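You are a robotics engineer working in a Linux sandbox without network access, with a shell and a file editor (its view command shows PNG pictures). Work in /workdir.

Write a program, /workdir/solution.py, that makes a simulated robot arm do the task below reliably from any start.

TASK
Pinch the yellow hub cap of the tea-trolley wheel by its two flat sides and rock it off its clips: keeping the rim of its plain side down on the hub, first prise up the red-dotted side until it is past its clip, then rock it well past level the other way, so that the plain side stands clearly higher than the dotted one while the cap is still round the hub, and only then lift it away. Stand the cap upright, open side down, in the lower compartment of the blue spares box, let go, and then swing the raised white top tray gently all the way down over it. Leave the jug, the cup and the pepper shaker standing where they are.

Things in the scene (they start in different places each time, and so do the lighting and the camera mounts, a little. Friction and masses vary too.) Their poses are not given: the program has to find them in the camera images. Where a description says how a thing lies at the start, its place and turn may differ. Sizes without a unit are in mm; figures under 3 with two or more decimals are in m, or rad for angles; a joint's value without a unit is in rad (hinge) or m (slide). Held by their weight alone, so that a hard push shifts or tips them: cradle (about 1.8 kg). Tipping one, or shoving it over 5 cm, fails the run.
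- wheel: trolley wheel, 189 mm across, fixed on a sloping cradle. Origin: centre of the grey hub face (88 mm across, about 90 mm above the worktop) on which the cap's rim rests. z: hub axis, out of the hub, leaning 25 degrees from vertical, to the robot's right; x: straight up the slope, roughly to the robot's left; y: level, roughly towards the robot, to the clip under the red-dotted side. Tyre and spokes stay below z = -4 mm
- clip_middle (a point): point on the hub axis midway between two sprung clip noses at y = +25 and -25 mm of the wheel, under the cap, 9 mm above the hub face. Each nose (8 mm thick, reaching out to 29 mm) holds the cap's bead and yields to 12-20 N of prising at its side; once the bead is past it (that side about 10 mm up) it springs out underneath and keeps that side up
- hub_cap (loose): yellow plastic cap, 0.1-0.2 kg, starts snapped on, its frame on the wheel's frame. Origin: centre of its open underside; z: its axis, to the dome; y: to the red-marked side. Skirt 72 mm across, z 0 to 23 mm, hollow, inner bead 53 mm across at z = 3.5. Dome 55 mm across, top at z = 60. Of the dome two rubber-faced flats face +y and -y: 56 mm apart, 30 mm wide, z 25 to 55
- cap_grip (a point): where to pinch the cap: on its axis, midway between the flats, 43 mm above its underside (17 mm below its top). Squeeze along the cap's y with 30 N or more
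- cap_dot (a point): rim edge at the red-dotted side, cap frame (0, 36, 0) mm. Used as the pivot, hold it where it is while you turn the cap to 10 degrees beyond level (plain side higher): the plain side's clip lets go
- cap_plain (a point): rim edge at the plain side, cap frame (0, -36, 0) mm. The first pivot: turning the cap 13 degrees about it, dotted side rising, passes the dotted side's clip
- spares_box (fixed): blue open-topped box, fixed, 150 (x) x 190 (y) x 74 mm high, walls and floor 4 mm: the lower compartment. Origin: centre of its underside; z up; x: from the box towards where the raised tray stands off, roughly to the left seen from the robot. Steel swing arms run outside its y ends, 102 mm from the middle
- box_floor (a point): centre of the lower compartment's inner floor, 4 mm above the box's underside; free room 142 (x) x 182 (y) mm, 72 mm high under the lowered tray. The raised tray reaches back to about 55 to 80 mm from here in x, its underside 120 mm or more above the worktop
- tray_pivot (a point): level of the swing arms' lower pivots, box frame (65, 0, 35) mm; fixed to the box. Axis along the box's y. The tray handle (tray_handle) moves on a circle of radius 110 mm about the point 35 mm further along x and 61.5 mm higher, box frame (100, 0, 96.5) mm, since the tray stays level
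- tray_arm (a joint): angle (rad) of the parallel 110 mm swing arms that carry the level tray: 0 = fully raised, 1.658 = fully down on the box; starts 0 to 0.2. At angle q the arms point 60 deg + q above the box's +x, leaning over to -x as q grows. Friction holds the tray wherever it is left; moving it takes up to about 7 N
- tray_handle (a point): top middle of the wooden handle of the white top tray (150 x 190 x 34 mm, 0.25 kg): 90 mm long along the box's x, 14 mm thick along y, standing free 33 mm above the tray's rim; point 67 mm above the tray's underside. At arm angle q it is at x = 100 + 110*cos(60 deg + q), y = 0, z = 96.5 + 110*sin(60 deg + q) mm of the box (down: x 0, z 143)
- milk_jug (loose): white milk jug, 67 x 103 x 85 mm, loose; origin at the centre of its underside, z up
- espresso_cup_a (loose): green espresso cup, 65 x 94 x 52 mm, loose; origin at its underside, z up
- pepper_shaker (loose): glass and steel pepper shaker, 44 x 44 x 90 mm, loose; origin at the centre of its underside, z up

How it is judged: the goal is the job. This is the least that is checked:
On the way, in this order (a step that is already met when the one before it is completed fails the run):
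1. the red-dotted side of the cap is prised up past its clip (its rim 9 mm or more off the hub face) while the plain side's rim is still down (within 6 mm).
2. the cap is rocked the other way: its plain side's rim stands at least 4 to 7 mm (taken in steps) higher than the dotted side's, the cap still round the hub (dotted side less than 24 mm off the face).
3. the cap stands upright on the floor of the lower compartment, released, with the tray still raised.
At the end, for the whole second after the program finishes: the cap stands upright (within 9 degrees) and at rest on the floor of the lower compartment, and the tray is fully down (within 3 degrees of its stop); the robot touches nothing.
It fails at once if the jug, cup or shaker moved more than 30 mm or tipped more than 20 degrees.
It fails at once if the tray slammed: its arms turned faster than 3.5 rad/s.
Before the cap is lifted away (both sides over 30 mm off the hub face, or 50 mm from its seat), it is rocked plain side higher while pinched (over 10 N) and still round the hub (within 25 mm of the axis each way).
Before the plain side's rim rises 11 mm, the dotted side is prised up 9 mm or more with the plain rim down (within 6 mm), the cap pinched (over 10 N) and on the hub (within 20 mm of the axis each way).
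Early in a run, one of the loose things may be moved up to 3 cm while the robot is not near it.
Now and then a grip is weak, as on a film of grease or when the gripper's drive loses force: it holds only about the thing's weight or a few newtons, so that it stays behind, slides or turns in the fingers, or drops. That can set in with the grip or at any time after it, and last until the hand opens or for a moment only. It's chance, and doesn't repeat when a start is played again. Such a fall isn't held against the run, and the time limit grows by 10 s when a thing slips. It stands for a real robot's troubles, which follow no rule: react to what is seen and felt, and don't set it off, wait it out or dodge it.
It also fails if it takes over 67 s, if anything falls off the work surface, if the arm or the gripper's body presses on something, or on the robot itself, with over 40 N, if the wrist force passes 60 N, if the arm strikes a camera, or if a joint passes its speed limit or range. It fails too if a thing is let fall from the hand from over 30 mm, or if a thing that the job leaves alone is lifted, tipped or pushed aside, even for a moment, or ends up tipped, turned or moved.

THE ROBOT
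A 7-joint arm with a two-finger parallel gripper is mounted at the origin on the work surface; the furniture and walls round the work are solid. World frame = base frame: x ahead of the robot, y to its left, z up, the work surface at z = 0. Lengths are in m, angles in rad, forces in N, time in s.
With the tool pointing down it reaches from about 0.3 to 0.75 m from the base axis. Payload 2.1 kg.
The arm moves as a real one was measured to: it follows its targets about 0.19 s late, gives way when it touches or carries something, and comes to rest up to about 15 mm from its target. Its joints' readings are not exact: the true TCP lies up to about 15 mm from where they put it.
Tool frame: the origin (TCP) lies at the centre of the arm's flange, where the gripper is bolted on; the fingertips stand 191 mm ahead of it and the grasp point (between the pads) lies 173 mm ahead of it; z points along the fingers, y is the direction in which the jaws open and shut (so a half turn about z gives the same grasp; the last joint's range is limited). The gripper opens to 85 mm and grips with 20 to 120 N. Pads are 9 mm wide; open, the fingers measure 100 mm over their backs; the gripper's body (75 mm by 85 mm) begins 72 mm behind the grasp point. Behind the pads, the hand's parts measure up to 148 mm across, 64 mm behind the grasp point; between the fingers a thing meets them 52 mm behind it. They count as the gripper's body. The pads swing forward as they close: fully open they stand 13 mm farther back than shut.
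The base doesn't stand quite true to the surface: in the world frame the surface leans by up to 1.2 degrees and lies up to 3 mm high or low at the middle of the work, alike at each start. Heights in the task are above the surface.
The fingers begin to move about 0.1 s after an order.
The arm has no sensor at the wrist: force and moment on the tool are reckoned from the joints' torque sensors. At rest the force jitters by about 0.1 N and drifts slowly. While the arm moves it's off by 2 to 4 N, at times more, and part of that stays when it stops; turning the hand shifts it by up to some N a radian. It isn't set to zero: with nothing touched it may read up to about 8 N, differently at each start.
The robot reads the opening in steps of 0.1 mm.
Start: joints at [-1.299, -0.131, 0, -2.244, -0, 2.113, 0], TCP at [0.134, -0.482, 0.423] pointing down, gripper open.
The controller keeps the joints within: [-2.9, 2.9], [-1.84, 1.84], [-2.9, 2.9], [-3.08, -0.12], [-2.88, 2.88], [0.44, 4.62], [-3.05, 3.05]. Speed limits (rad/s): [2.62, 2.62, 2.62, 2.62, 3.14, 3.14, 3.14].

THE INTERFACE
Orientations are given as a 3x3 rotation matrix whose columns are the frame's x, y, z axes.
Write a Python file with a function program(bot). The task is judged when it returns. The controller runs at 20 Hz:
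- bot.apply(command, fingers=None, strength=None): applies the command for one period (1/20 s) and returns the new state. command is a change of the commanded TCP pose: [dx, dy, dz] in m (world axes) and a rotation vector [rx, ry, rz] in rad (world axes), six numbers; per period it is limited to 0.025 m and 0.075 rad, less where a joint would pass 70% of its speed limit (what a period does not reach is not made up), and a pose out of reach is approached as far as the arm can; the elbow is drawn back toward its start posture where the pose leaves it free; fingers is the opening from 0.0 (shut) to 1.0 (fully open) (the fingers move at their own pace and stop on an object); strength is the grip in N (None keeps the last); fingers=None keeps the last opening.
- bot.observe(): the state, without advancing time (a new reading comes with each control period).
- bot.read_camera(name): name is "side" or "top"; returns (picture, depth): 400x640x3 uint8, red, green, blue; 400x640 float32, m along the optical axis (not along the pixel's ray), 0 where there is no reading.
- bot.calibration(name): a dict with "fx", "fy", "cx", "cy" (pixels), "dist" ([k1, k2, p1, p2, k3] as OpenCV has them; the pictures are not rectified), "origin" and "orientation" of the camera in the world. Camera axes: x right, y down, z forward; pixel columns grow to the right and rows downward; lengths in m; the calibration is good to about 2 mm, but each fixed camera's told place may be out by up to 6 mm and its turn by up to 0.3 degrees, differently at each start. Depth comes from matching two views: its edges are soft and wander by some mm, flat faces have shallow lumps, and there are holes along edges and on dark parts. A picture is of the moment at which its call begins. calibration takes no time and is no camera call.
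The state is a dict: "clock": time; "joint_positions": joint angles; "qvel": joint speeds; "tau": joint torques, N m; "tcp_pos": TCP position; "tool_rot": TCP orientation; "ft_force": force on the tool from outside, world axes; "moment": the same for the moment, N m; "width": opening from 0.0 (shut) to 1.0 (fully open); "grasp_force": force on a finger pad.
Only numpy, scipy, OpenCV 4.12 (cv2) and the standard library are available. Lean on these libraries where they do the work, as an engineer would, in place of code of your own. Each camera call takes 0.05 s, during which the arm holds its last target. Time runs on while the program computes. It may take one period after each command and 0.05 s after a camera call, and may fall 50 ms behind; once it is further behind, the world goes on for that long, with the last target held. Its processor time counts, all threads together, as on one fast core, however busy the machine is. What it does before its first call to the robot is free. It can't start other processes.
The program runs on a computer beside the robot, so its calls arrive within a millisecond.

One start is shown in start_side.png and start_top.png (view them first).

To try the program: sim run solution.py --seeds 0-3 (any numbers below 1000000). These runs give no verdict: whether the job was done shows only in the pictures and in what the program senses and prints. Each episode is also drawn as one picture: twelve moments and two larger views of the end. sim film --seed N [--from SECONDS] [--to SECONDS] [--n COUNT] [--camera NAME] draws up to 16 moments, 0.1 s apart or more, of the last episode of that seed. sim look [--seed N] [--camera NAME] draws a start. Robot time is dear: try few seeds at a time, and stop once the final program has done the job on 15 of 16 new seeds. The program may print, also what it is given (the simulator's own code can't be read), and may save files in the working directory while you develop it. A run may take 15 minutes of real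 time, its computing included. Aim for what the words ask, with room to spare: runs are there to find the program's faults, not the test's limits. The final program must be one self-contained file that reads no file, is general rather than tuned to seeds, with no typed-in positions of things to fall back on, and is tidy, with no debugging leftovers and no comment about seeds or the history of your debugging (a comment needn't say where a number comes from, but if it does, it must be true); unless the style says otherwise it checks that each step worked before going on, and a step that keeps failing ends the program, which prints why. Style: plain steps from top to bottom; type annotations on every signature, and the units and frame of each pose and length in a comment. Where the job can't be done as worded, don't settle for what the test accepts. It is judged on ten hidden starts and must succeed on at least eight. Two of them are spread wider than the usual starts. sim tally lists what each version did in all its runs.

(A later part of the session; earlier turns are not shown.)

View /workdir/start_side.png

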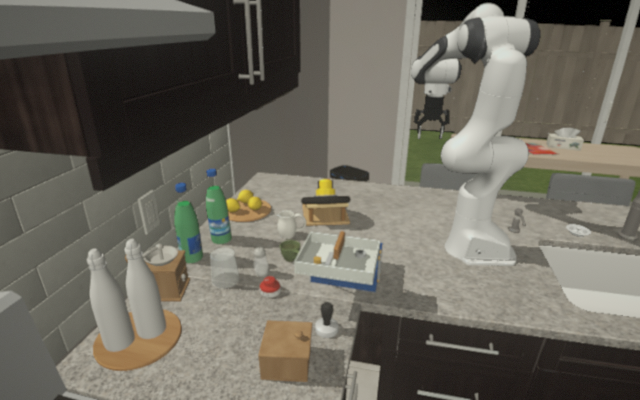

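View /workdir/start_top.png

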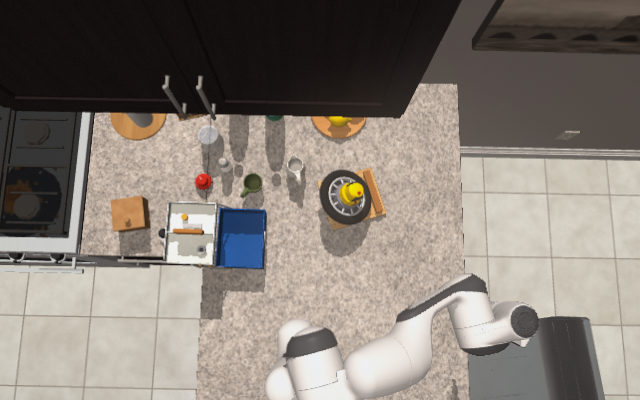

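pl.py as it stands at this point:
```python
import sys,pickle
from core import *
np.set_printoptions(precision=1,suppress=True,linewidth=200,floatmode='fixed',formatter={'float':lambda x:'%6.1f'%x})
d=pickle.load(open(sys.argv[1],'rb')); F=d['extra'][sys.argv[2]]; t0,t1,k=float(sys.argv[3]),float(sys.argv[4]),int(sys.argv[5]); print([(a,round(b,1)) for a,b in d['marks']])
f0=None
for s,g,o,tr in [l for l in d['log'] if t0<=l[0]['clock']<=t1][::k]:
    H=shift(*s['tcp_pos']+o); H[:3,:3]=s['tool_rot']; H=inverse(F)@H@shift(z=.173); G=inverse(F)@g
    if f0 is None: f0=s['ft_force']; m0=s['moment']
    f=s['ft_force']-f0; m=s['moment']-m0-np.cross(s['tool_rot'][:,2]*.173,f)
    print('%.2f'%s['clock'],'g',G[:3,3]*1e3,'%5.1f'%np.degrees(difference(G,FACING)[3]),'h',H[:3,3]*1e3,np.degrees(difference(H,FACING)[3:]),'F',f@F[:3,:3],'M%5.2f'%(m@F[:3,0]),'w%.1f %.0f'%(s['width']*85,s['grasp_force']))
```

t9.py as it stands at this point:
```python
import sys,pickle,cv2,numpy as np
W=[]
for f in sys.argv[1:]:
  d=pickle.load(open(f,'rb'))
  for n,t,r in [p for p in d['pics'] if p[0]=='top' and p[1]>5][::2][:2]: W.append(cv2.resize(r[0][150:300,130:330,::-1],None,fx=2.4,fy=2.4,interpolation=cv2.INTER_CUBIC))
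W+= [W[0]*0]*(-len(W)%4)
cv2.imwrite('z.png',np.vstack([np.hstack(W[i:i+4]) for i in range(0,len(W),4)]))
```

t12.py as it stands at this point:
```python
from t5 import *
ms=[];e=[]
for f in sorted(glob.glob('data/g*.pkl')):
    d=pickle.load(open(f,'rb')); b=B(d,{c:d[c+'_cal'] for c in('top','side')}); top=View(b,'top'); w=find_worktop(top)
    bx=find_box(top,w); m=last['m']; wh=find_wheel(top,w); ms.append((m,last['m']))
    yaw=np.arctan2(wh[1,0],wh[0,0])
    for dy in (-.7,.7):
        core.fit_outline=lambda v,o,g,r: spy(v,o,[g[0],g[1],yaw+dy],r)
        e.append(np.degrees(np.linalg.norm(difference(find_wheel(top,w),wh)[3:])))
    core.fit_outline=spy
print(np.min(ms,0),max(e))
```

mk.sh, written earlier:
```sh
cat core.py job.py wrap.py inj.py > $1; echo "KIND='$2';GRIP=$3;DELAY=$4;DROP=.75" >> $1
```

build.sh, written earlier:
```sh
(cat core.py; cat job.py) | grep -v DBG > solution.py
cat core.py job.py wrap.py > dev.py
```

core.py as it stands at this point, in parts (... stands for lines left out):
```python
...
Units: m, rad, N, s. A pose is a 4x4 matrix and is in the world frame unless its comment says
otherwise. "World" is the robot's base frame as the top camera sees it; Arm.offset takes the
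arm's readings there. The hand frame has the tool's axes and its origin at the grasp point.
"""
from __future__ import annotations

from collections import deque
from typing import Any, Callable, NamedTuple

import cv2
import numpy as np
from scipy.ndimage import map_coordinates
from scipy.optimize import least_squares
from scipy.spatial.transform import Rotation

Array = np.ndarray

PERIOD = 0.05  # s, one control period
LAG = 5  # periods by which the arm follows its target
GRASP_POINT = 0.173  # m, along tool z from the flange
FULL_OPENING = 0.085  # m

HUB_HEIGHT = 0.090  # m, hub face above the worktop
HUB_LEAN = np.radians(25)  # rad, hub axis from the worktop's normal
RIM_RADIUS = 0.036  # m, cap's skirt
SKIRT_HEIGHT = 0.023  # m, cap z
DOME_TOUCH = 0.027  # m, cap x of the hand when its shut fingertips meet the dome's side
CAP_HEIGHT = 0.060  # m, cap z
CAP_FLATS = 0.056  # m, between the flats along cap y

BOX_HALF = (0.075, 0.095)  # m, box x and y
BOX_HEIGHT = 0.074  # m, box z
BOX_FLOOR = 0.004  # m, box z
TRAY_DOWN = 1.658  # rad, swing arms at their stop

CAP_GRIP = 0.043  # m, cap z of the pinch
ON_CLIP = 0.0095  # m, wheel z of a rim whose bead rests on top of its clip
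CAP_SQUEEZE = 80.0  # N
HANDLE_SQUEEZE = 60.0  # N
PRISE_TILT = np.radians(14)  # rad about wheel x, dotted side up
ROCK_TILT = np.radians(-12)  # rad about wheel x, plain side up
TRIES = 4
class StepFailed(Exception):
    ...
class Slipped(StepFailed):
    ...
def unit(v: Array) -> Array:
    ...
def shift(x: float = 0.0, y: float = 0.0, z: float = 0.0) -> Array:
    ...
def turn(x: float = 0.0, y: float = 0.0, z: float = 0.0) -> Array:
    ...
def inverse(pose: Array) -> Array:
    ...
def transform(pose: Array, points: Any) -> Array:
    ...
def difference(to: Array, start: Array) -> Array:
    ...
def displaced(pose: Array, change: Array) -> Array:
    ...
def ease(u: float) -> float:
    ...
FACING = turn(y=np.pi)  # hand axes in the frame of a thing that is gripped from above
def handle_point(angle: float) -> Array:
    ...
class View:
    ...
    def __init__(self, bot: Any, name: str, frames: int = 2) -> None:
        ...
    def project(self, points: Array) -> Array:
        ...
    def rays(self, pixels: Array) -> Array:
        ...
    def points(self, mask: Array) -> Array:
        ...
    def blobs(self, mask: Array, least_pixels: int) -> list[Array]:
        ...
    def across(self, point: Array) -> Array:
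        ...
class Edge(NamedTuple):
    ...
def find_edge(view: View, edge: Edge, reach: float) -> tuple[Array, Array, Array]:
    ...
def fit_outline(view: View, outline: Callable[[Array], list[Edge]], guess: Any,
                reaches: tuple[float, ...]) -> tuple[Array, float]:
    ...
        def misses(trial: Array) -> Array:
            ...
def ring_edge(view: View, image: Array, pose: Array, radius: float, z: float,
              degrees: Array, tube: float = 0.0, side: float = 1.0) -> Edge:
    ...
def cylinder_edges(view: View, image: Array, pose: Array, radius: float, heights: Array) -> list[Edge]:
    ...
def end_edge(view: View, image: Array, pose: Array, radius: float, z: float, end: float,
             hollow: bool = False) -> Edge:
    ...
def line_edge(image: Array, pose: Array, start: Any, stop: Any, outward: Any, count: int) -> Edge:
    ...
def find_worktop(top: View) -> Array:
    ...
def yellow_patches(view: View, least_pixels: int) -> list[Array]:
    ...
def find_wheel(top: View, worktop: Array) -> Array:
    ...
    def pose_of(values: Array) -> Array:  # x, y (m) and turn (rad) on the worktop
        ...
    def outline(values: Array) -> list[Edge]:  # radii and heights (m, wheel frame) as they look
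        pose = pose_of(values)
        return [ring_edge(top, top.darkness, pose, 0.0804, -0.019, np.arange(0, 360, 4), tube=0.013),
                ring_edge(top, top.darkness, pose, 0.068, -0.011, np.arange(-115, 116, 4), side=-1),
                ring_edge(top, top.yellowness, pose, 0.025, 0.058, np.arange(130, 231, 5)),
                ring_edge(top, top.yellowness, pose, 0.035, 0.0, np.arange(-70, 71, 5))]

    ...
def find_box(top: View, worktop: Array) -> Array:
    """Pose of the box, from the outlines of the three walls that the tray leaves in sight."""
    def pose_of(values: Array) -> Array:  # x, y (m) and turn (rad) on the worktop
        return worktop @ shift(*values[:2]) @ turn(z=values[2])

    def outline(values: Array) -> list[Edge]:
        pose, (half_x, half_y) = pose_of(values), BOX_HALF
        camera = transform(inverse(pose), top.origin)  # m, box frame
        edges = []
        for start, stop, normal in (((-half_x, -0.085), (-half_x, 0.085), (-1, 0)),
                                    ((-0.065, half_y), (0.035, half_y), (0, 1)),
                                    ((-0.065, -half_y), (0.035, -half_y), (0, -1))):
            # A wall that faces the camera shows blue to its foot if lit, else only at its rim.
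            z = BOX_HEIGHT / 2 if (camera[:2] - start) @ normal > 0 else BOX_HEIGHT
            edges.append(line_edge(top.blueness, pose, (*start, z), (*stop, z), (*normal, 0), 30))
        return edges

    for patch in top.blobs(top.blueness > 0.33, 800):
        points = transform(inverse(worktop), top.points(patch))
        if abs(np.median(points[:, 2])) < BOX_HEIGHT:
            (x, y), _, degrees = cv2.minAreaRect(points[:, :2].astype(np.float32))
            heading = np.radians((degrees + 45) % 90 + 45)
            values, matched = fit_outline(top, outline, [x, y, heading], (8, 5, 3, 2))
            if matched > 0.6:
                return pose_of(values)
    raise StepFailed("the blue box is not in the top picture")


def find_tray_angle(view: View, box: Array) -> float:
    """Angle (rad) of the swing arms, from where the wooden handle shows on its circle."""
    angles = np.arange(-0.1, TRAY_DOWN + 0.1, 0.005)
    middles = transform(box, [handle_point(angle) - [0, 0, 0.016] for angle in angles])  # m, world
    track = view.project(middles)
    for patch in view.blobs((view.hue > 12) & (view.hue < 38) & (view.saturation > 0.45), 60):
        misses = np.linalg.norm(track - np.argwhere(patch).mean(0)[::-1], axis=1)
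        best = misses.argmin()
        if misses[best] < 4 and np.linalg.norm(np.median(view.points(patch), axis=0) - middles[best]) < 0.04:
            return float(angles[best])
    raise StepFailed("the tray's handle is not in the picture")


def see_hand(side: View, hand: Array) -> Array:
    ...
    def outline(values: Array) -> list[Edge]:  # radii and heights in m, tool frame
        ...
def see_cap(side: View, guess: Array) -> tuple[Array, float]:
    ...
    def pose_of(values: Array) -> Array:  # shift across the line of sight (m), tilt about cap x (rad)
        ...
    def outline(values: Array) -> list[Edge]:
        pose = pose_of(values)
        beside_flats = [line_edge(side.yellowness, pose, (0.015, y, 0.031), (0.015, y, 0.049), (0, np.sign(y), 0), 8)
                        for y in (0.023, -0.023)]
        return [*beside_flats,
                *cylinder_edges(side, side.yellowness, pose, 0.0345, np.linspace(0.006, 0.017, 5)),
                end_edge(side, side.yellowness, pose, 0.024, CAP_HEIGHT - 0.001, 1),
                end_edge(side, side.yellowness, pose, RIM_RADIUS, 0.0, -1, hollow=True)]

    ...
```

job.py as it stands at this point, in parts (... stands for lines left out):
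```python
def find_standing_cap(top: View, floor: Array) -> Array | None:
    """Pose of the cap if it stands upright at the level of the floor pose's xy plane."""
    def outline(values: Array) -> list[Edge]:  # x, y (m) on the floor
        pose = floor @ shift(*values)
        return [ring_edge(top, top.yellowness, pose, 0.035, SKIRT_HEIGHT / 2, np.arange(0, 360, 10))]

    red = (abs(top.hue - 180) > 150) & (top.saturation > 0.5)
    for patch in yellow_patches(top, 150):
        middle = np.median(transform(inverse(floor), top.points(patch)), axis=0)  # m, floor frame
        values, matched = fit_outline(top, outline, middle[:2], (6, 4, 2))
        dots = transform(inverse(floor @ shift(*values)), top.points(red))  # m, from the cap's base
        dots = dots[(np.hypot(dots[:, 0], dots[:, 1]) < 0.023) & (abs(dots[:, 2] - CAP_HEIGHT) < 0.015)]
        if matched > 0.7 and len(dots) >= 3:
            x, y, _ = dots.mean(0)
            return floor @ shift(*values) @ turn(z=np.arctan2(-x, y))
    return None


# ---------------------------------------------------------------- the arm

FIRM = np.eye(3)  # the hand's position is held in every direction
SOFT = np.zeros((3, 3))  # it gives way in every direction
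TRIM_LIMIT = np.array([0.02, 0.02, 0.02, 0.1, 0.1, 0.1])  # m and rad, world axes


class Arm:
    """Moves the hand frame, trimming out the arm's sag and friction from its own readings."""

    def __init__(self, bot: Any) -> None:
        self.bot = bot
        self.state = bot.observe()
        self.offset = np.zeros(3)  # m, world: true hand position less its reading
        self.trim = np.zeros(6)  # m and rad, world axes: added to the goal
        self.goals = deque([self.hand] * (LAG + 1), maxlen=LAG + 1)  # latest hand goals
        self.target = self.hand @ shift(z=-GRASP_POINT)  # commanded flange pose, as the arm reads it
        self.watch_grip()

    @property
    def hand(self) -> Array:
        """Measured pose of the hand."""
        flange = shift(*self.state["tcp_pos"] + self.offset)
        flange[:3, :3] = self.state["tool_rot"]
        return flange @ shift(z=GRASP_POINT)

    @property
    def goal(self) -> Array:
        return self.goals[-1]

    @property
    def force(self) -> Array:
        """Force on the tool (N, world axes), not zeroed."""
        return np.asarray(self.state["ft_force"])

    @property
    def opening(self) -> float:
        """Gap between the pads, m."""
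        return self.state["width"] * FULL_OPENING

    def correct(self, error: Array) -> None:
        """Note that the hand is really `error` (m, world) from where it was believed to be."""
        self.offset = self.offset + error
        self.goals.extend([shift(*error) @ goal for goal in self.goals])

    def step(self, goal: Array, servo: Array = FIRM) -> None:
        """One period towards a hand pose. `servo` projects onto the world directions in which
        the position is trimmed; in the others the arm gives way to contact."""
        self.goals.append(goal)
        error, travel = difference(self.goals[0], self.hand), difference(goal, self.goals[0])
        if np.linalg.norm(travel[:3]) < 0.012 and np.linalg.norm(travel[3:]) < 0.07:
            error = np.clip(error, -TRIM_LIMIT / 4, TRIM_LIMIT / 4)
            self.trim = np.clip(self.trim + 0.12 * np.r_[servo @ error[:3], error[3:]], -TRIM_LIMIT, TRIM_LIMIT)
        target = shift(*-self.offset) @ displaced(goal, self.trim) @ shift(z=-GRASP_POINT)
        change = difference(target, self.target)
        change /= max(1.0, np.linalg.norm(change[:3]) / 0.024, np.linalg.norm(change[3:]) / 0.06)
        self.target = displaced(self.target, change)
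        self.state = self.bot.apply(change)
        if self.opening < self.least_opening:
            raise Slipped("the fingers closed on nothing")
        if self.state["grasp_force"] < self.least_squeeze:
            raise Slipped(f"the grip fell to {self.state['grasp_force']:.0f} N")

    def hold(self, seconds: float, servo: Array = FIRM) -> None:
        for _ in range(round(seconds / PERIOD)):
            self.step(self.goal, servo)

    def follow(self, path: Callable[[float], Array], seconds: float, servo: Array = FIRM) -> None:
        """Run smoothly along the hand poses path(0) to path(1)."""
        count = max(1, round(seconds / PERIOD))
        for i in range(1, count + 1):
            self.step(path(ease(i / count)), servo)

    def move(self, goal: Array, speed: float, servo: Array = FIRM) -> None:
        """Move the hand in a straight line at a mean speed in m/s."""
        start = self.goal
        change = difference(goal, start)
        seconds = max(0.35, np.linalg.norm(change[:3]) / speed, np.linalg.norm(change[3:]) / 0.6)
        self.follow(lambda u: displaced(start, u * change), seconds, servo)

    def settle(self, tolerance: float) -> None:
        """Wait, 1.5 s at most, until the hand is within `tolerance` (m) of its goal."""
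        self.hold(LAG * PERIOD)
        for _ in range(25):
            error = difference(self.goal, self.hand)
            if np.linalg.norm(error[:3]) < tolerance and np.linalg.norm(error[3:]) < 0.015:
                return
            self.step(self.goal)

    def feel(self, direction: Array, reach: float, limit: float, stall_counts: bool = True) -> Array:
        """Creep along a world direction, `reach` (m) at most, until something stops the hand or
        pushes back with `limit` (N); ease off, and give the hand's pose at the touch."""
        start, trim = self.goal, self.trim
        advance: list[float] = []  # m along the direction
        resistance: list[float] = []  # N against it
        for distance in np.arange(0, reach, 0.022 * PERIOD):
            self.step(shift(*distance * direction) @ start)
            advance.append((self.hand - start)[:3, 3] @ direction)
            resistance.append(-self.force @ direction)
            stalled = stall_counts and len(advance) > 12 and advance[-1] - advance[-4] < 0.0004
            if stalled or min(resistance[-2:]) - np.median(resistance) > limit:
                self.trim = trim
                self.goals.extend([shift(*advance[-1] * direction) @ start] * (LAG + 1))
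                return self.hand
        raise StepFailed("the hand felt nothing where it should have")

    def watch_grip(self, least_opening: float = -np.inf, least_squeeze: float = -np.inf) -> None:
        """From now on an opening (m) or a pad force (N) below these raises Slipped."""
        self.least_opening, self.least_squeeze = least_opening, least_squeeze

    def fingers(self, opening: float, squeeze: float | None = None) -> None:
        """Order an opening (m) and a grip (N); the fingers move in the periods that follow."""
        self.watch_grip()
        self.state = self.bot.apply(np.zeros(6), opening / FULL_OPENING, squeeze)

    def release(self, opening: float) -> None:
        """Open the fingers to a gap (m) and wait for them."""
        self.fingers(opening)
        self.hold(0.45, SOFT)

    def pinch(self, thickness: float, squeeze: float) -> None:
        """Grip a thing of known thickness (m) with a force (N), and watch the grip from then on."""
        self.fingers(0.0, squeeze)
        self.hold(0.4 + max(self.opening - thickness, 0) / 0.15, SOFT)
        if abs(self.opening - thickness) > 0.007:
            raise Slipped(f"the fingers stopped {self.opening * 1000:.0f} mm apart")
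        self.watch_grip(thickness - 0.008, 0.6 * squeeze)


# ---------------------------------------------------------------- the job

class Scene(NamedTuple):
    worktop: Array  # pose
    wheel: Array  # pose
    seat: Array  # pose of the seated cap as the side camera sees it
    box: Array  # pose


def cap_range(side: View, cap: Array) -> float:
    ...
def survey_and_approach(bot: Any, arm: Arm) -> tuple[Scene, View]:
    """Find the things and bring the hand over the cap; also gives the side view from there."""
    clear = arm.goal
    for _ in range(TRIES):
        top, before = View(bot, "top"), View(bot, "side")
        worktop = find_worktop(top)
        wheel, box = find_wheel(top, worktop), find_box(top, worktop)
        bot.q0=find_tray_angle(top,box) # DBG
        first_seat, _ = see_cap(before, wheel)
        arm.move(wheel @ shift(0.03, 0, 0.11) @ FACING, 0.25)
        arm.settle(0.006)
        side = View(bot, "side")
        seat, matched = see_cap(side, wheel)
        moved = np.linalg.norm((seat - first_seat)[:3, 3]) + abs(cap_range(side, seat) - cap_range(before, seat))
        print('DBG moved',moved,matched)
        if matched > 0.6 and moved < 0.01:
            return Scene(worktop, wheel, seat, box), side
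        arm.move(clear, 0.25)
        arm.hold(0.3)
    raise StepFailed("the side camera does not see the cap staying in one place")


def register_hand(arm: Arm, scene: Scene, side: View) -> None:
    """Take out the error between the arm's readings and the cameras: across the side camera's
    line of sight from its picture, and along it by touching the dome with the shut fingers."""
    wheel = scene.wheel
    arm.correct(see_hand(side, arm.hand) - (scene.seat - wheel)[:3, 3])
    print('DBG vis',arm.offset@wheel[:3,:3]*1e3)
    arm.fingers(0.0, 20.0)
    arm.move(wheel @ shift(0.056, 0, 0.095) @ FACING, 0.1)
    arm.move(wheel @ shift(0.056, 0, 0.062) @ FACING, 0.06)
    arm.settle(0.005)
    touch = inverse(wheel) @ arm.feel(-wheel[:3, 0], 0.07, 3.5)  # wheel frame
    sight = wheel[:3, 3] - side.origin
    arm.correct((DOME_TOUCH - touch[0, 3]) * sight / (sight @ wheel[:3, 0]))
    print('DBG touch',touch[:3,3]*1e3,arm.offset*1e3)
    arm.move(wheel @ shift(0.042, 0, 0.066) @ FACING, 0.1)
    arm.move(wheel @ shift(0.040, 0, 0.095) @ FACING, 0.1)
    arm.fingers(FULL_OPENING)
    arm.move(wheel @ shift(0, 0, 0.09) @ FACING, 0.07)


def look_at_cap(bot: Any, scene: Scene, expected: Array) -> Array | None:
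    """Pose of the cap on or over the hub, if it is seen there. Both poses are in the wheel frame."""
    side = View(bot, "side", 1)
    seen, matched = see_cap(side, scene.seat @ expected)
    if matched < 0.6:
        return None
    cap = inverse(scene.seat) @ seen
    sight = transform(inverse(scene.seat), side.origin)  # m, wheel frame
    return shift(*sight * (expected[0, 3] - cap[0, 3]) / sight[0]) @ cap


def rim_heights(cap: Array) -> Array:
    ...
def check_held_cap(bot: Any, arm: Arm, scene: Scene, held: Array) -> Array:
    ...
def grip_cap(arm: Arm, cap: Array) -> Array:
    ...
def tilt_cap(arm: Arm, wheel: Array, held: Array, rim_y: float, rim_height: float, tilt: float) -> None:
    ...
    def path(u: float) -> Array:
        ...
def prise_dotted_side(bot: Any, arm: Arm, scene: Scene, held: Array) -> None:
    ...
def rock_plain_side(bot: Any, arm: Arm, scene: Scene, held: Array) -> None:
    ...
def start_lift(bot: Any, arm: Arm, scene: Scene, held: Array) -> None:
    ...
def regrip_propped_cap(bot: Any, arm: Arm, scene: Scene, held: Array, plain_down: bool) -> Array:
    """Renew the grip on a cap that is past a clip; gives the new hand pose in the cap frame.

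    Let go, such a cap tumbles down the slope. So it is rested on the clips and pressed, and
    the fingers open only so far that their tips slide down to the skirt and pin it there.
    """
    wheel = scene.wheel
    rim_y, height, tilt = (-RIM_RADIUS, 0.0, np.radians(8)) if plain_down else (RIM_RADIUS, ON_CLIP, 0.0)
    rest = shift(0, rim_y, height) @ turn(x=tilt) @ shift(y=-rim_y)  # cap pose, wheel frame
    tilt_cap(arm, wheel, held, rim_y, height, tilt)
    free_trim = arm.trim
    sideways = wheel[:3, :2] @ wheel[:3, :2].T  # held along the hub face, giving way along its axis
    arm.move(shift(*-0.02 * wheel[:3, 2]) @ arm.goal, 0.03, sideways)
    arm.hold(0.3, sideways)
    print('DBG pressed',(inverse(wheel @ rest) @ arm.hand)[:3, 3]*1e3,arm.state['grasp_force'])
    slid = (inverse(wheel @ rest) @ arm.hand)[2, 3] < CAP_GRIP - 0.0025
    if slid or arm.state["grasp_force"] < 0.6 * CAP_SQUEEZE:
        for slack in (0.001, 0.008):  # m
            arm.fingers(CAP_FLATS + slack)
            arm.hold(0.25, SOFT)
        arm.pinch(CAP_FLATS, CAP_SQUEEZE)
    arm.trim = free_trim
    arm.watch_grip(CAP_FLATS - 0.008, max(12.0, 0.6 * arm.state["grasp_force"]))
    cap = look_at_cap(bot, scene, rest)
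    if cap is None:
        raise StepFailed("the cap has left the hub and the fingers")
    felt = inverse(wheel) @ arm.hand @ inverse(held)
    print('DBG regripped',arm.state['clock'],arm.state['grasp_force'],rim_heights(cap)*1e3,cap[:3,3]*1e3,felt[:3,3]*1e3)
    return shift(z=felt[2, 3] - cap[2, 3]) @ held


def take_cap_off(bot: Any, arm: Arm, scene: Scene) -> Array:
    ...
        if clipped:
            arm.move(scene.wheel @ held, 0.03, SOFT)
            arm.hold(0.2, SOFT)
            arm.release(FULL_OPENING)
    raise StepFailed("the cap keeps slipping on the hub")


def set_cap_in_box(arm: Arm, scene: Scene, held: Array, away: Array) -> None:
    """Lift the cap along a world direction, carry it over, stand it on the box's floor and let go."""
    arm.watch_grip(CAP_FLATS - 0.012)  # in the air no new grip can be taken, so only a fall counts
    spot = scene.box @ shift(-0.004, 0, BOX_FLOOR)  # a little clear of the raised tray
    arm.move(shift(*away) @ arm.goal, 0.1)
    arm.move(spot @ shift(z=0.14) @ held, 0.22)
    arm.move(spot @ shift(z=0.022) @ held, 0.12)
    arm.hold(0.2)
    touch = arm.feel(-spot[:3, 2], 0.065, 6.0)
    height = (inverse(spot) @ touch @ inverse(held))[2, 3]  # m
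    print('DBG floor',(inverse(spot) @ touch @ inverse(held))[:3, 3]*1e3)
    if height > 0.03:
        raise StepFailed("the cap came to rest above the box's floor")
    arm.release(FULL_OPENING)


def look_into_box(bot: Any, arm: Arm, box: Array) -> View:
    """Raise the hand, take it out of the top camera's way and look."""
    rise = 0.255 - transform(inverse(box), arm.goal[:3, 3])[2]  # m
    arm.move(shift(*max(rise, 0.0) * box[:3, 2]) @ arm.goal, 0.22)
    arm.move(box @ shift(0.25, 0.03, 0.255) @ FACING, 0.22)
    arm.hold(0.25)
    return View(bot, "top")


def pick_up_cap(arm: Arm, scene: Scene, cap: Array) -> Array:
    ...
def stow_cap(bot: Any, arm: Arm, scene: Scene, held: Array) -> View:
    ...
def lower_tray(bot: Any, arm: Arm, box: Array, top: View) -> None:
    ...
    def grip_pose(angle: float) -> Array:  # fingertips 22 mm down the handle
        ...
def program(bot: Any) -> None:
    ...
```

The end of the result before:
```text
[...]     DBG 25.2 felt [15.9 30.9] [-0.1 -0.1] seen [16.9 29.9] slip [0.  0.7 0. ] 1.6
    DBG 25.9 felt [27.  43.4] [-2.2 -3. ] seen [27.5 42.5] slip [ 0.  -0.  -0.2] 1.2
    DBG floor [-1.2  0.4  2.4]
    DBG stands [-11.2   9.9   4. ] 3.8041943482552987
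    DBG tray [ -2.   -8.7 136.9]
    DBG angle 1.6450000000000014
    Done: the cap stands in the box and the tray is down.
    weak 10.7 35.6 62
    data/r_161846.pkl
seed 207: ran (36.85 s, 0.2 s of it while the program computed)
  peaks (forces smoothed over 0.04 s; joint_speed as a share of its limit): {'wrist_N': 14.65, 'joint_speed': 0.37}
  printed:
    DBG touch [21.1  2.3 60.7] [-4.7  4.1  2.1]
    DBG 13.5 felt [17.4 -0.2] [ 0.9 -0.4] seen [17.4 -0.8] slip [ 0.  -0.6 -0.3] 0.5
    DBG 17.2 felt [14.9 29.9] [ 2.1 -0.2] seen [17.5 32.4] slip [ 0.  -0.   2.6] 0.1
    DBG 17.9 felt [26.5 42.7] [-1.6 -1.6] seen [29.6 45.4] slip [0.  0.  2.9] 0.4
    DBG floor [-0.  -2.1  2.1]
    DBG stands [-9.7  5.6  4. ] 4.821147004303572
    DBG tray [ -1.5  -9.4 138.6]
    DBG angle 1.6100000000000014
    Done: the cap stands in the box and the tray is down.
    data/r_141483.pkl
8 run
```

```bash
cd /workdir; python3 pl.py data/r_146991.pkl box 34 37.6 2; python3 - <<'E'
import pickle
for f,a,b in (('161846',10,20),('142074',10,14),('142074',29.5,31.5)):
    d=pickle.load(open('data/r_%s.pkl'%f,'rb')); print(' '.join('%.0f/%.0f'%(l[0]['grasp_force'],l[0]['width']*85) for l in d['log'] if a<l[0]['clock']<b));print()
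E
python3 t9.py data/r_146991.pkl data/r_141483.pkl data/r_161846.pkl data/r_169847.pkl
```

View /workdir/z.png

```text
[]
34.00 g [   6.7    0.0  150.7]   0.0 h [  17.6   -5.3  156.1] [   0.2    0.1    0.1] F [   0.0    0.0    0.0] M 0.00 w11.8 62
34.10 g [   5.9    0.0  149.4]   0.0 h [  15.9   -5.3  153.9] [   0.1    0.0    0.0] F [  -0.6    0.2   -0.4] M 0.07 w11.8 62
34.20 g [   5.5    0.0  148.8]   0.0 h [  14.7   -5.3  152.2] [   0.0   -0.0    0.0] F [   0.4    0.2   -0.9] M 0.11 w11.8 61
34.30 g [   5.4    0.0  148.7]   0.0 h [  14.0   -5.2  151.2] [  -0.0   -0.1    0.0] F [   0.6   -0.5   -0.3] M 0.21 w11.8 61
34.40 g [   5.4    0.0  148.7]   0.0 h [  13.6   -5.2  150.6] [  -0.0   -0.1   -0.0] F [   1.3   -0.9   -0.7] M 0.14 w11.8 61
34.50 g [   5.4    0.0  148.7]   0.0 h [  13.5   -5.2  150.5] [  -0.0   -0.1   -0.0] F [   1.5   -0.9   -0.8] M 0.15 w11.8 61
34.60 g [   4.4    0.0  146.8]   0.0 h [  13.5   -5.2  150.5] [  -0.0   -0.1   -0.0] F [   1.6   -1.1   -0.9] M 0.13 w11.8 61
34.70 g [   3.4    0.0  144.8]   0.0 h [  13.0   -5.2  149.7] [  -0.1   -0.1   -0.0] F [   1.9   -1.1   -1.5] M 0.09 w11.8 61
34.80 g [   2.4    0.0  142.9]   0.0 h [  11.8   -5.1  148.1] [  -0.2   -0.2   -0.0] F [   3.5   -2.1   -2.8] M 0.04 w11.8 61
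34.90 g [   1.3    0.0  140.9]   0.0 h [  10.5   -5.1  146.0] [  -0.3   -0.3   -0.0] F [   5.4   -2.8   -3.3] M 0.11 w11.8 61
35.00 g [   0.3    0.0  139.0]   0.0 h [   9.3   -5.0  144.1] [  -0.4   -0.4   -0.0] F [   5.9   -4.2   -2.9] M 0.18 w11.8 61
35.10 g [  -0.7   -0.0  137.0]   0.0 h [   8.3   -4.9  142.3] [  -0.5   -0.5    0.0] F [   7.0   -4.3   -3.4] M 0.27 w11.8 60
35.20 g [  -1.7    0.0  135.1]   0.0 h [   7.4   -4.8  140.8] [  -0.6   -0.6    0.1] F [   7.2   -5.0   -3.3] M 0.35 w11.8 60
35.30 g [  -2.8    0.0  133.2]   0.0 h [   6.5   -4.8  139.2] [  -0.7   -0.6    0.1] F [   7.7   -5.9   -3.3] M 0.32 w11.8 60
35.40 g [  -3.8    0.0  131.2]   0.0 h [   5.5   -4.8  137.3] [  -0.7   -0.6    0.1] F [   8.2   -5.7   -3.2] M 0.42 w11.8 60
35.50 g [  -4.8    0.0  129.3]   0.0 h [   4.5   -4.7  135.2] [  -0.7   -0.6    0.1] F [   9.3   -5.7   -3.4] M 0.35 w11.8 60
35.60 g [  -5.9   -0.0  127.3]   0.0 h [   4.2   -4.8  134.5] [  -0.7   -0.6    0.1] F [   9.0   -2.6    4.0] M 0.74 w11.8 61
35.70 g [  -6.9    0.0  125.4]   0.0 h [   4.2   -4.8  134.5] [  -0.7   -0.6    0.2] F [   9.2   -2.9    4.6] M 0.71 w11.8 61
35.80 g [  -7.9    0.0  123.4]   0.0 h [   4.1   -4.7  134.4] [  -0.7   -0.6    0.2] F [  10.2   -2.9    5.9] M 0.68 w11.8 61
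35.90 g [  -0.7    0.0  137.0]   0.0 h [   4.2   -4.8  134.5] [  -0.7   -0.7    0.2] F [   8.5   -2.2    5.8] M 0.73 w11.8 62
36.00 g [  -0.7    0.0  137.0]   0.0 h [   4.7   -5.0  134.9] [  -0.7   -0.7    0.2] F [   2.4   -1.8   -2.4] M 0.72 w11.8 61
36.10 g [  -0.7    0.0  137.0]   0.0 h [   4.7   -5.0  134.9] [  -0.7   -0.7    0.2] F [   2.7   -1.9   -2.8] M 0.67 w11.8 61
36.20 g [  -0.7    0.0  137.0]   0.0 h [   4.7   -5.0  134.9] [  -0.7   -0.7    0.2] F [   2.8   -2.1   -3.4] M 0.64 w11.8 60
36.30 g [  -0.7    0.0  137.0]   0.0 h [   2.8   -2.5  133.8] [  -0.2   -0.2    0.2] F [  -0.9    2.8   -0.8] M 0.90 w25.2 0
36.40 g [  -0.7    0.0  137.0]   0.0 h [   1.4    0.2  132.8] [   0.2    0.2    0.3] F [  -2.1    2.1   -0.6] M 0.80 w40.1 0
36.50 g [  -0.7    0.0  137.0]   0.0 h [   1.0    1.3  132.5] [   0.4    0.3    0.4] F [  -2.3    1.3   -0.3] M 0.81 w55.1 0
36.60 g [  -0.7    0.0  137.0]   0.0 h [   0.9    1.5  132.4] [   0.4    0.3    0.4] F [  -1.7    1.2   -0.6] M 0.79 w60.0 0
36.70 g [  -0.7    0.0  147.3]   0.0 h [   0.8    1.4  132.4] [   0.4    0.4    0.4] F [  -1.4    1.3   -0.8] M 0.76 w60.0 0
36.80 g [  -0.7    0.0  172.5]   0.0 h [   0.6    1.1  133.5] [   0.5    0.4    0.3] F [  -1.9    2.0   -2.7] M 0.68 w60.0 0
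36.90 g [  -0.7    0.0  204.0]   0.0 h [   0.5    0.7  141.4] [   0.8    0.7    0.3] F [  -1.4    1.3   -3.2] M 0.70 w60.0 0
37.00 g [  -0.7    0.0  233.5]   0.0 h [   1.7   -0.8  161.4] [   1.1    0.9    0.3] F [  -2.4    2.6   -3.6] M 0.71 w60.0 0
37.10 g [  -0.7    0.0  252.3]   0.0 h [   3.6   -2.8  191.4] [   1.2    0.8    0.3] F [  -1.5    1.9   -2.3] M 0.70 w60.0 0
37.20 g [   0.6    0.2  255.0]   0.0 h [   4.8   -4.0  223.4] [   0.9    0.5    0.3] F [   0.3    0.5   -0.6] M 0.68 w60.0 0
37.30 g [  10.9    1.4  255.0]   0.0 h [   5.0   -3.7  246.7] [   0.4   -0.0    0.3] F [  -0.4    0.3    0.3] M 0.61 w60.0 0
37.40 g [  29.7    3.6  255.0]   0.0 h [   6.5   -2.3  256.5] [   0.0   -0.3    0.5] F [  -1.7    1.4   -0.8] M 0.65 w60.0 0
37.50 g [  54.8    6.6  255.0]   0.0 h [  12.7    0.6  257.8] [  -0.2   -0.3    0.7] F [  -2.2    1.3   -1.5] M 0.74 w60.0 0
37.60 g [  84.4   10.2  255.0]   0.0 h [  26.3    5.3  257.5] [  -0.2   -0.1    0.7] F [  -2.5    2.7   -1.4] M 0.84 w60.0 0
0/85 0/85 0/85 0/79 0/72 0/64 2/57 85/53 84/53 84/53 84/53 84/53 27/55 6/55 4/56 4/56 4/56 4/56 4/56 4/56 4/56 4/56 4/56 4/56 4/56 4/56 4/56 4/56 4/56 4/56 4/56 4/56 4/56 0/62 0/69 0/76 0/84 0/85 0/85 0/85 0/85 0/85 0/85 0/85 0/85 0/85 0/85 0/85 0/85 0/85 0/85 0/85 0/85 0/85 0/85 0/79 0/72 0/64 0/57 85/53 84/53 85/53 85/53 85/53 85/53 85/53 85/53 85/53 85/53 85/53 85/53 85/53 45/54 38/54 37/54 36/54 36/54 36/54 36/54 36/54 36/54 36/54 36/54 36/54 36/54 36/54 36/54 36/54 36/54 36/54 36/54 0/60 0/68 0/75 0/83 0/85 0/85 0/85 0/85 0/85 0/85 0/85 0/85 0/85 0/85 0/85 0/85 0/85 0/85 0/85 0/85 0/85 0/85 0/79 0/72 0/64 2/57 85/53 84/53 84/53 84/53 84/53 33/54 23/55 22/55 22/55 22/55 22/55 22/55 22/55 22/55 22/55 22/55 22/55 22/55 22/55 22/55 22/55 22/55 22/55 22/55 22/55 22/55 0/61 0/68 0/76 0/83 0/85 0/85 0/85 0/85 0/85 0/85 0/85 0/85 0/85 0/85 0/85 0/85 0/85 0/85 0/85 0/85 0/85 0/85 0/79 0/72 0/64 2/57 85/53 85/53 84/53 84/53 84/53 84/53 84/53 84/53 84/53 84/53 84/53 84/53 84/53 84/53 84/53 84/53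 84/53 84/53 84/53 84/53 84/53 85/53 84/53 84/53 84/53 84/53 84/53

0/85 0/79 0/72 0/64 1/57 85/53 85/53 85/53 85/53 85/53 20/55 5/56 4/56 4/56 4/56 4/56 4/56 4/56 4/56 4/56 4/56 4/56 4/56 4/56 4/56 4/56 4/56 4/56 4/56 4/56 4/56 0/62 0/69 0/76 0/84 0/85 0/85 0/85 0/85 0/85 0/85 0/85 0/85 0/85 0/85 0/85 0/85 0/85 0/85 0/85 0/85 0/85 0/85 0/79 0/72 0/64 0/57 85/53 85/53 85/53 85/53 85/53 85/53 85/53 85/53 85/53 85/53 85/53 85/53 85/53 85/53 85/53 85/53 85/53 85/53 85/53 85/53 85/53 85/53

0/60 0/60 0/60 0/60 0/60 0/60 0/60 0/60 0/60 0/60 0/54 0/47 0/39 0/32 3/24 4/17 61/12 61/12 61/12 61/12 61/12 61/12 61/12 61/12 61/12 61/12 61/12 61/12 61/12 61/12 61/12 61/12 61/12 61/12 60/12 61/12 61/12 61/12 61/12 61/12
```

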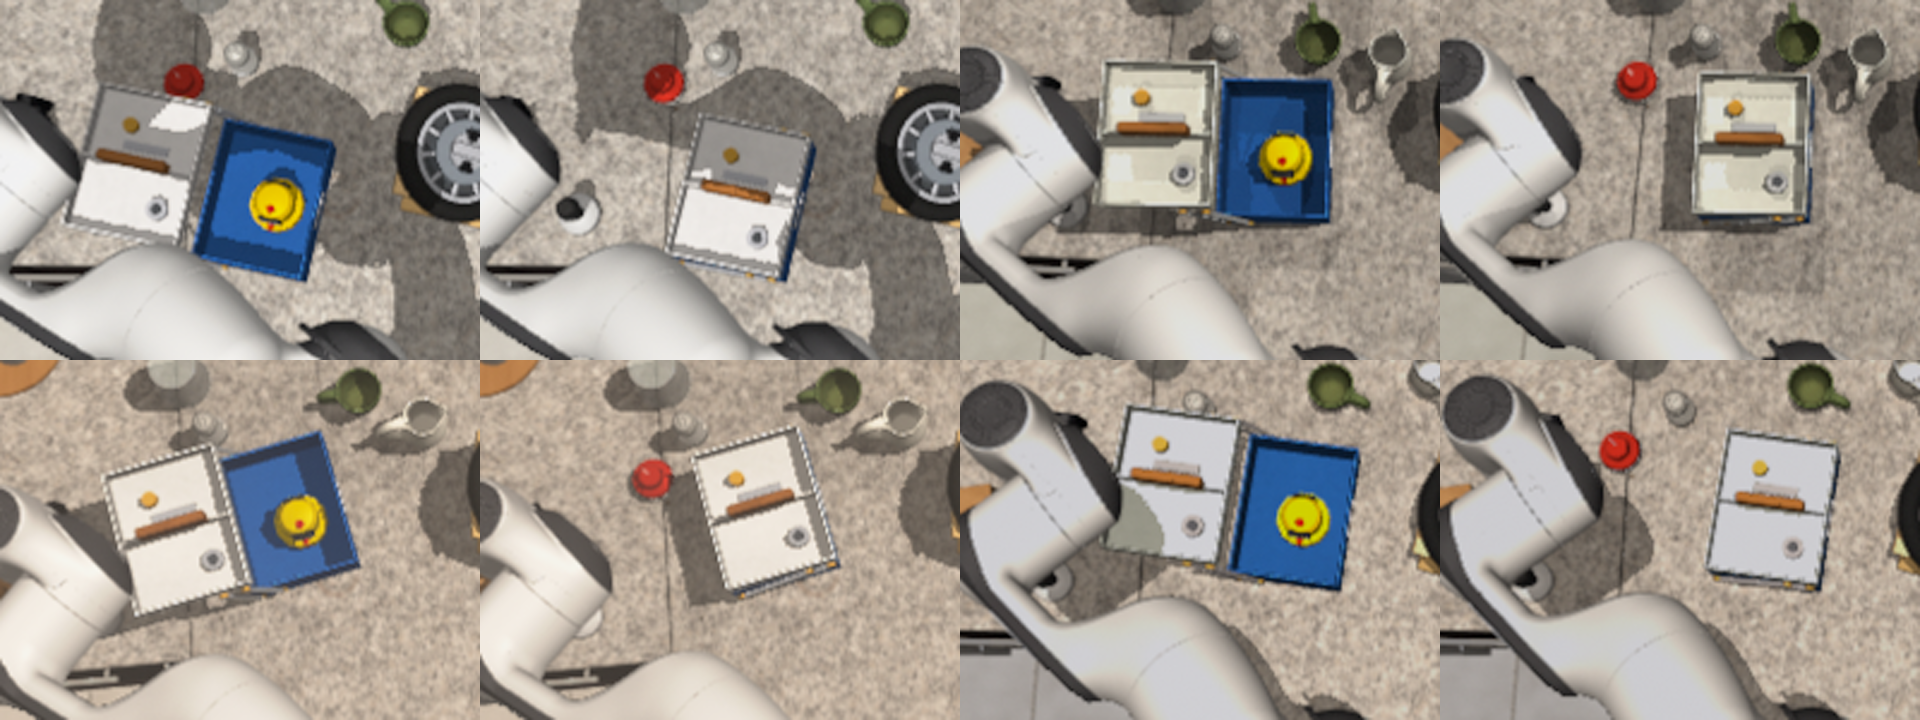

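```bash
cd /workdir; python3 - <<'E'
s=open('core.py').read()
def rep(a,b):
    global s
    assert a in s,a
    s=s.replace(a,b)
rep('''        for start, stop, normal in (((-half_x, -0.085), (-half_x, 0.085), (-1, 0)),
                                    ((-0.065, half_y), (0.035, half_y), (0, 1)),
                                    ((-0.065, -half_y), (0.035, -half_y), (0, -1))):
            # A wall that faces the camera shows blue to its foot if lit, else only at its rim.
            z = BOX_HEIGHT / 2 if (camera[:2] - start) @ normal > 0 else BOX_HEIGHT
''','''        for start, stop, normal, foot in walls:
            z = foot if (camera[:2] - start) @ normal > 0 else BOX_HEIGHT
''')
rep('''        pose, (half_x, half_y) = pose_of(values), BOX_HALF
''','''        pose = pose_of(values)
''')
rep('''the tray leaves in sight."""
''','''the tray leaves in sight."""
    # Per wall, in the box frame (m): ends, outward normal, and the height down to which it shows
    # blue when it faces the camera (a shaded wall is nearly black, so that lies short of its foot).
    half_x, half_y = BOX_HALF
    walls = [((-half_x, -0.085), (-half_x, 0.085), (-1, 0), 0.010),
             ((-0.065, half_y), (0.035, half_y), (0, 1), 0.035),
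             ((-0.065, -half_y), (0.035, -half_y), (0, -1), 0.035)]

''')
rep("def find_tray_angle(view: View, box: Array) -> float:","def find_tray_angle(view: View, box: Array) -> float | None:")
rep('''    raise StepFailed("the tray's handle is not in the picture")''','    return None')
rep("TRIES = 4","WEAK_SHARE = 0.8  # a pad force under this share of the ordered one is a weak grip\nTRIES = 6")
rep("Callable, NamedTuple","Callable, NamedTuple, TypeVar")
rep("Array = np.ndarray\n",'Array = np.ndarray\nFound = TypeVar("Found")\n')
open('core.py','w').write(s)

s=open('job.py').read()
s=s.replace("0.6 * squeeze","WEAK_SHARE * squeeze").replace("0.6 * CAP_SQUEEZE","WEAK_SHARE * CAP_SQUEEZE").replace("0.6 * arm.state","WEAK_SHARE * arm.state")
rep('''limit: float, stall_counts: bool = True) -> Array:
        """Creep along a world direction, `reach` (m) at most, until something stops the hand or
        pushes back with `limit` (N); ease off, and give the hand's pose at the touch."""''','''most: float, least: float = -np.inf) -> Array:
        """Creep along a world direction, `reach` (m) at most, until the hand stalls against a push
        of `least` (N) or meets one of `most` (N); ease off, and give the hand's pose at the touch."""''')
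rep('''            stalled = stall_counts and len(advance) > 12 and advance[-1] - advance[-4] < 0.0004
            if stalled or min(resistance[-2:]) - np.median(resistance) > limit:''','''            stalled = len(advance) > 12 and advance[-1] - advance[-4] < 0.0004
            push = min(resistance[-2:]) - np.median(resistance)
            if push > most or (stalled and push > least):''')
rep("0.07, 3.5)","0.07, most=3.5)"); rep("0.065, 6.0)","0.065, most=6.0)")
rep("    box: Array  # pose\n","    box: Array  # pose\n    tray_angle: float  # rad, at the start\n")
rep("        bot.q0=find_tray_angle(top,box) # DBG\n","""        tray_angle = find_tray_angle(top, box)
        if tray_angle is None:
            raise StepFailed("the tray's handle is not in the top picture")
""")
rep("Scene(worktop, wheel, seat, box)","Scene(worktop, wheel, seat, box, tray_angle)")
a=s.index("def look_into_box("); 
s=s[:a]+'''def look_from_above(bot: Any, arm: Arm, box: Array, find: Callable[[View], Found | None]) -> Found | None:
    """Raise the hand, take it out of the top camera's way and look for something. If the arm may
    still hide it, look again from the box's other side."""
    height = 0.255  # m, box z of the hand: clear of the raised tray's handle
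    rise = max(height - transform(inverse(box), arm.goal[:3, 3])[2], 0.0)
    arm.move(shift(*rise * box[:3, 2]) @ arm.goal, 0.22)
    for aside in (0.25, -0.3):  # m, box x
        arm.move(box @ shift(aside, 0.03, height) @ FACING, 0.22)
        arm.hold(0.25)
        found = find(View(bot, "top"))
        if found is not None:
            return found
    return None


def pick_up_cap(arm: Arm, worktop: Array, cap: Array) -> Array:
    """Pick the cap up from where it stands on the worktop; gives the hand pose in the cap frame."""
    x, y, _ = transform(inverse(worktop), cap[:3, 3])  # m, worktop frame
    heading = difference(cap, worktop)[5]  # rad
    heading = (heading - np.pi / 4) % np.pi + np.pi / 4  # of two equal grips, the one the wrist reaches
    cap = worktop @ shift(x, y) @ turn(z=heading)
    arm.move(cap @ shift(z=0.25) @ FACING, 0.25)
    arm.move(cap @ shift(z=0.1) @ FACING, 0.15)
    arm.settle(0.004)
    for _ in range(TRIES):
        try:
            held = grip_cap(arm, cap)
            arm.move(cap @ shift(z=0.012) @ held, 0.025)
            return held
        except Slipped as slip:
            print(f"Gripping the fallen cap anew: {slip}.")
            arm.release(FULL_OPENING)
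    raise StepFailed("the fallen cap keeps slipping")


def stow_cap(bot: Any, arm: Arm, scene: Scene, held: Array) -> None:
    """Get the held cap standing in the box, picking it up again if it falls and stays upright."""
    box = scene.box
    lift = 0.035 * scene.wheel[:3, 2]  # m, world
    for _ in range(TRIES):
        try:
            set_cap_in_box(arm, box, held, lift)
        except Slipped as slip:
            print(f"The cap is out of the hand: {slip}.")
            arm.fingers(FULL_OPENING)
        cap = look_from_above(bot, arm, box, lambda top: find_standing_cap(top, box @ shift(z=BOX_FLOOR)))
        if cap is None:
            raise StepFailed("the cap is not seen standing upright, in the box or on the worktop")
        print('DBG stands',(inverse(scene.box)@cap)[:3,3]*1e3, np.degrees(difference(cap,scene.box)[5]))
        if np.all(abs(transform(inverse(box), cap[:3, 3])[:2]) < BOX_HALF):
            return
        held = pick_up_cap(arm, scene.worktop, cap)
        lift = 0.13 * box[:3, 2]
    raise StepFailed("the cap keeps falling")


def handle_grip(box: Array, angle: float) -> Array:
    """Hand pose at a swing-arm angle (rad), with the fingertips about 22 mm down the handle."""
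    return box @ shift(*handle_point(angle)) @ shift(z=-0.004) @ FACING


def swing_tray(arm: Arm, box: Array, angle: float) -> None:
    """Pinch the handle, swing the tray down from an angle (rad) and press it on its stop."""
    nearly_down = max(TRAY_DOWN - 0.1, angle)  # rad
    swing = nearly_down - angle
    arm.pinch(HANDLE_THICKNESS, HANDLE_SQUEEZE)
    arm.follow(lambda u: handle_grip(box, angle + u * swing), 0.5 + swing / 0.5, SOFT)
    arm.hold(0.2, SOFT)
    onward = box[:3, :3] @ unit(handle_point(TRAY_DOWN) - handle_point(TRAY_DOWN - 0.1))
    arm.feel(onward, 0.06, most=18.0, least=7.0)
    print('DBG tray',(inverse(box)@arm.hand)[:3,3]*1e3)
    arm.hold(0.3, SOFT)


def lower_tray(bot: Any, arm: Arm, scene: Scene) -> None:
    """Swing the tray down until it is both felt and seen to be at its stop."""
    box, angle = scene.box, scene.tray_angle
    opening = 0.06  # m
    for _ in range(TRIES):
        arm.fingers(opening)
        arm.move(box @ shift(handle_point(angle)[0], 0, 0.25) @ FACING, 0.2)
        arm.move(handle_grip(box, angle), 0.08)
        arm.settle(0.004)
        try:
            swing_tray(arm, box, angle)
            felt_stop = True
        except StepFailed as failure:
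            print(f"Gripping the handle anew: {failure}.")
            felt_stop = False
        arm.release(opening)
        angle = look_from_above(bot, arm, box, lambda top: find_tray_angle(top, box))
        print('DBG angle',angle)
        if angle is None:
            raise StepFailed("the tray's handle is no longer seen")
        if felt_stop and angle > TRAY_DOWN - 0.15:
            return
    raise StepFailed("the tray does not go down")


def program(bot: Any) -> None:
    np.set_printoptions(precision=1,suppress=True) # DBG
    arm = Arm(bot)
    try:
        scene, side = survey_and_approach(bot, arm)
        bot.extra=scene._asdict() # DBG
        register_hand(arm, scene, side)
        held = take_cap_off(bot, arm, scene)
        stow_cap(bot, arm, scene, held)
        lower_tray(bot, arm, scene)
    except StepFailed as failure:
        print(f"Stopped: {failure}.")
    else:
        print("Done: the cap stands in the box and the tray is down.")
'''
rep('''def set_cap_in_box(arm: Arm, scene: Scene, held: Array, away: Array) -> None:
    """Lift the cap along a world direction, carry it over, stand it on the box's floor and let go."""''','''def set_cap_in_box(arm: Arm, box: Array, held: Array, lift: Array) -> None:
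    """Lift the cap by `lift` (m, world), carry it over, stand it on the box's floor and let go."""''')
rep("spot = scene.box @ shift(-0.004, 0, BOX_FLOOR)  # a little","spot = box @ shift(-0.004, 0, BOX_FLOOR)  # cap pose, a little"); rep("shift(*away)","shift(*lift)")
open('job.py','w').write(s)
s=open('core.py').read()
rep("TRAY_DOWN =","HANDLE_THICKNESS = 0.014  # m, box y\nTRAY_DOWN =")
open('core.py','w').write(s)
E
sh build.sh; python3 t12.py
sh mk.sh d1.py loose 2 2.2; echo LOOSE=30 >> d1.py; sh mk.sh d2.py drop 1 9.3; sh mk.sh d3.py drop 1 10.3
F="grep -v -e drawn -e moved -e vis -e felt"
sim run d1.py --seeds 300 | $F; sim run d2.py --seeds 301-302 | $F; sim run d3.py --seeds 303 | $F
```

```text
[0.9111 0.9697] 2.5510344950983135
seed 300: ran (1.6 s, 0.1 s of it while the program computed)
  peaks (forces smoothed over 0.04 s; joint_speed as a share of its limit): {'wrist_N': 0.04, 'joint_speed': 0.0}
  printed:
    Stopped: the tray's handle is not in the top picture.
    data/r_148651.pkl
1 run
seed 301: ran (32.23 s, 0.18 s of it while the program computed)
  peaks (forces smoothed over 0.04 s; joint_speed as a share of its limit): {'wrist_N': 12.75, 'joint_speed': 0.42}
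  printed:
    DBG touch [29.4 -0.3 60.6] [-5.1 -1.8 -3.5]
    INJECT drop 18.2
    The cap is out of the hand: the fingers closed on nothing.
    DBG stands [-10.9 -24.9   4. ] -5.783560271390138
    DBG tray [ -1.6  -5.9 138.3]
    DBG angle 1.6450000000000014
    Done: the cap stands in the box and the tray is down.
    data/r_152432.pkl
seed 302: ran (32.8 s, 0.2 s of it while the program computed)
  peaks (forces smoothed over 0.04 s; joint_speed as a share of its limit): {'wrist_N': 10.84, 'joint_speed': 0.31}
  printed:
    DBG touch [25.1  1.9 60.6] [ 9.2  4.3 -1.7]
    INJECT drop 18.8
    The cap is out of the hand: the fingers closed on nothing.
    DBG stands [ 10.4 -37.4   4. ] 9.171707326905109
    DBG tray [ -1.6  -8.9 142.3]
    DBG angle 1.6650000000000014
    Done: the cap stands in the box and the tray is down.
    data/r_164086.pkl
2 run
seed 303: ran (33.27 s, 0.32 s of it while the program computed)
  peaks (forces smoothed over 0.04 s; joint_speed as a share of its limit): {'wrist_N': 15.16, 'joint_speed': 0.32}
  printed:
    DBG touch [20.6 -4.2 61. ] [ 5.5  8.1 -0.4]
    INJECT drop 19.0
    The cap is out of the hand: the fingers closed on nothing.
    DBG stands [-22.   17.5   4. ] -7.040582488482806
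    DBG tray [ -1.   -3.9 138.4]
    DBG angle 1.6250000000000013
    Done: the cap stands in the box and the tray is down.
    data/r_163768.pkl
1 run
```

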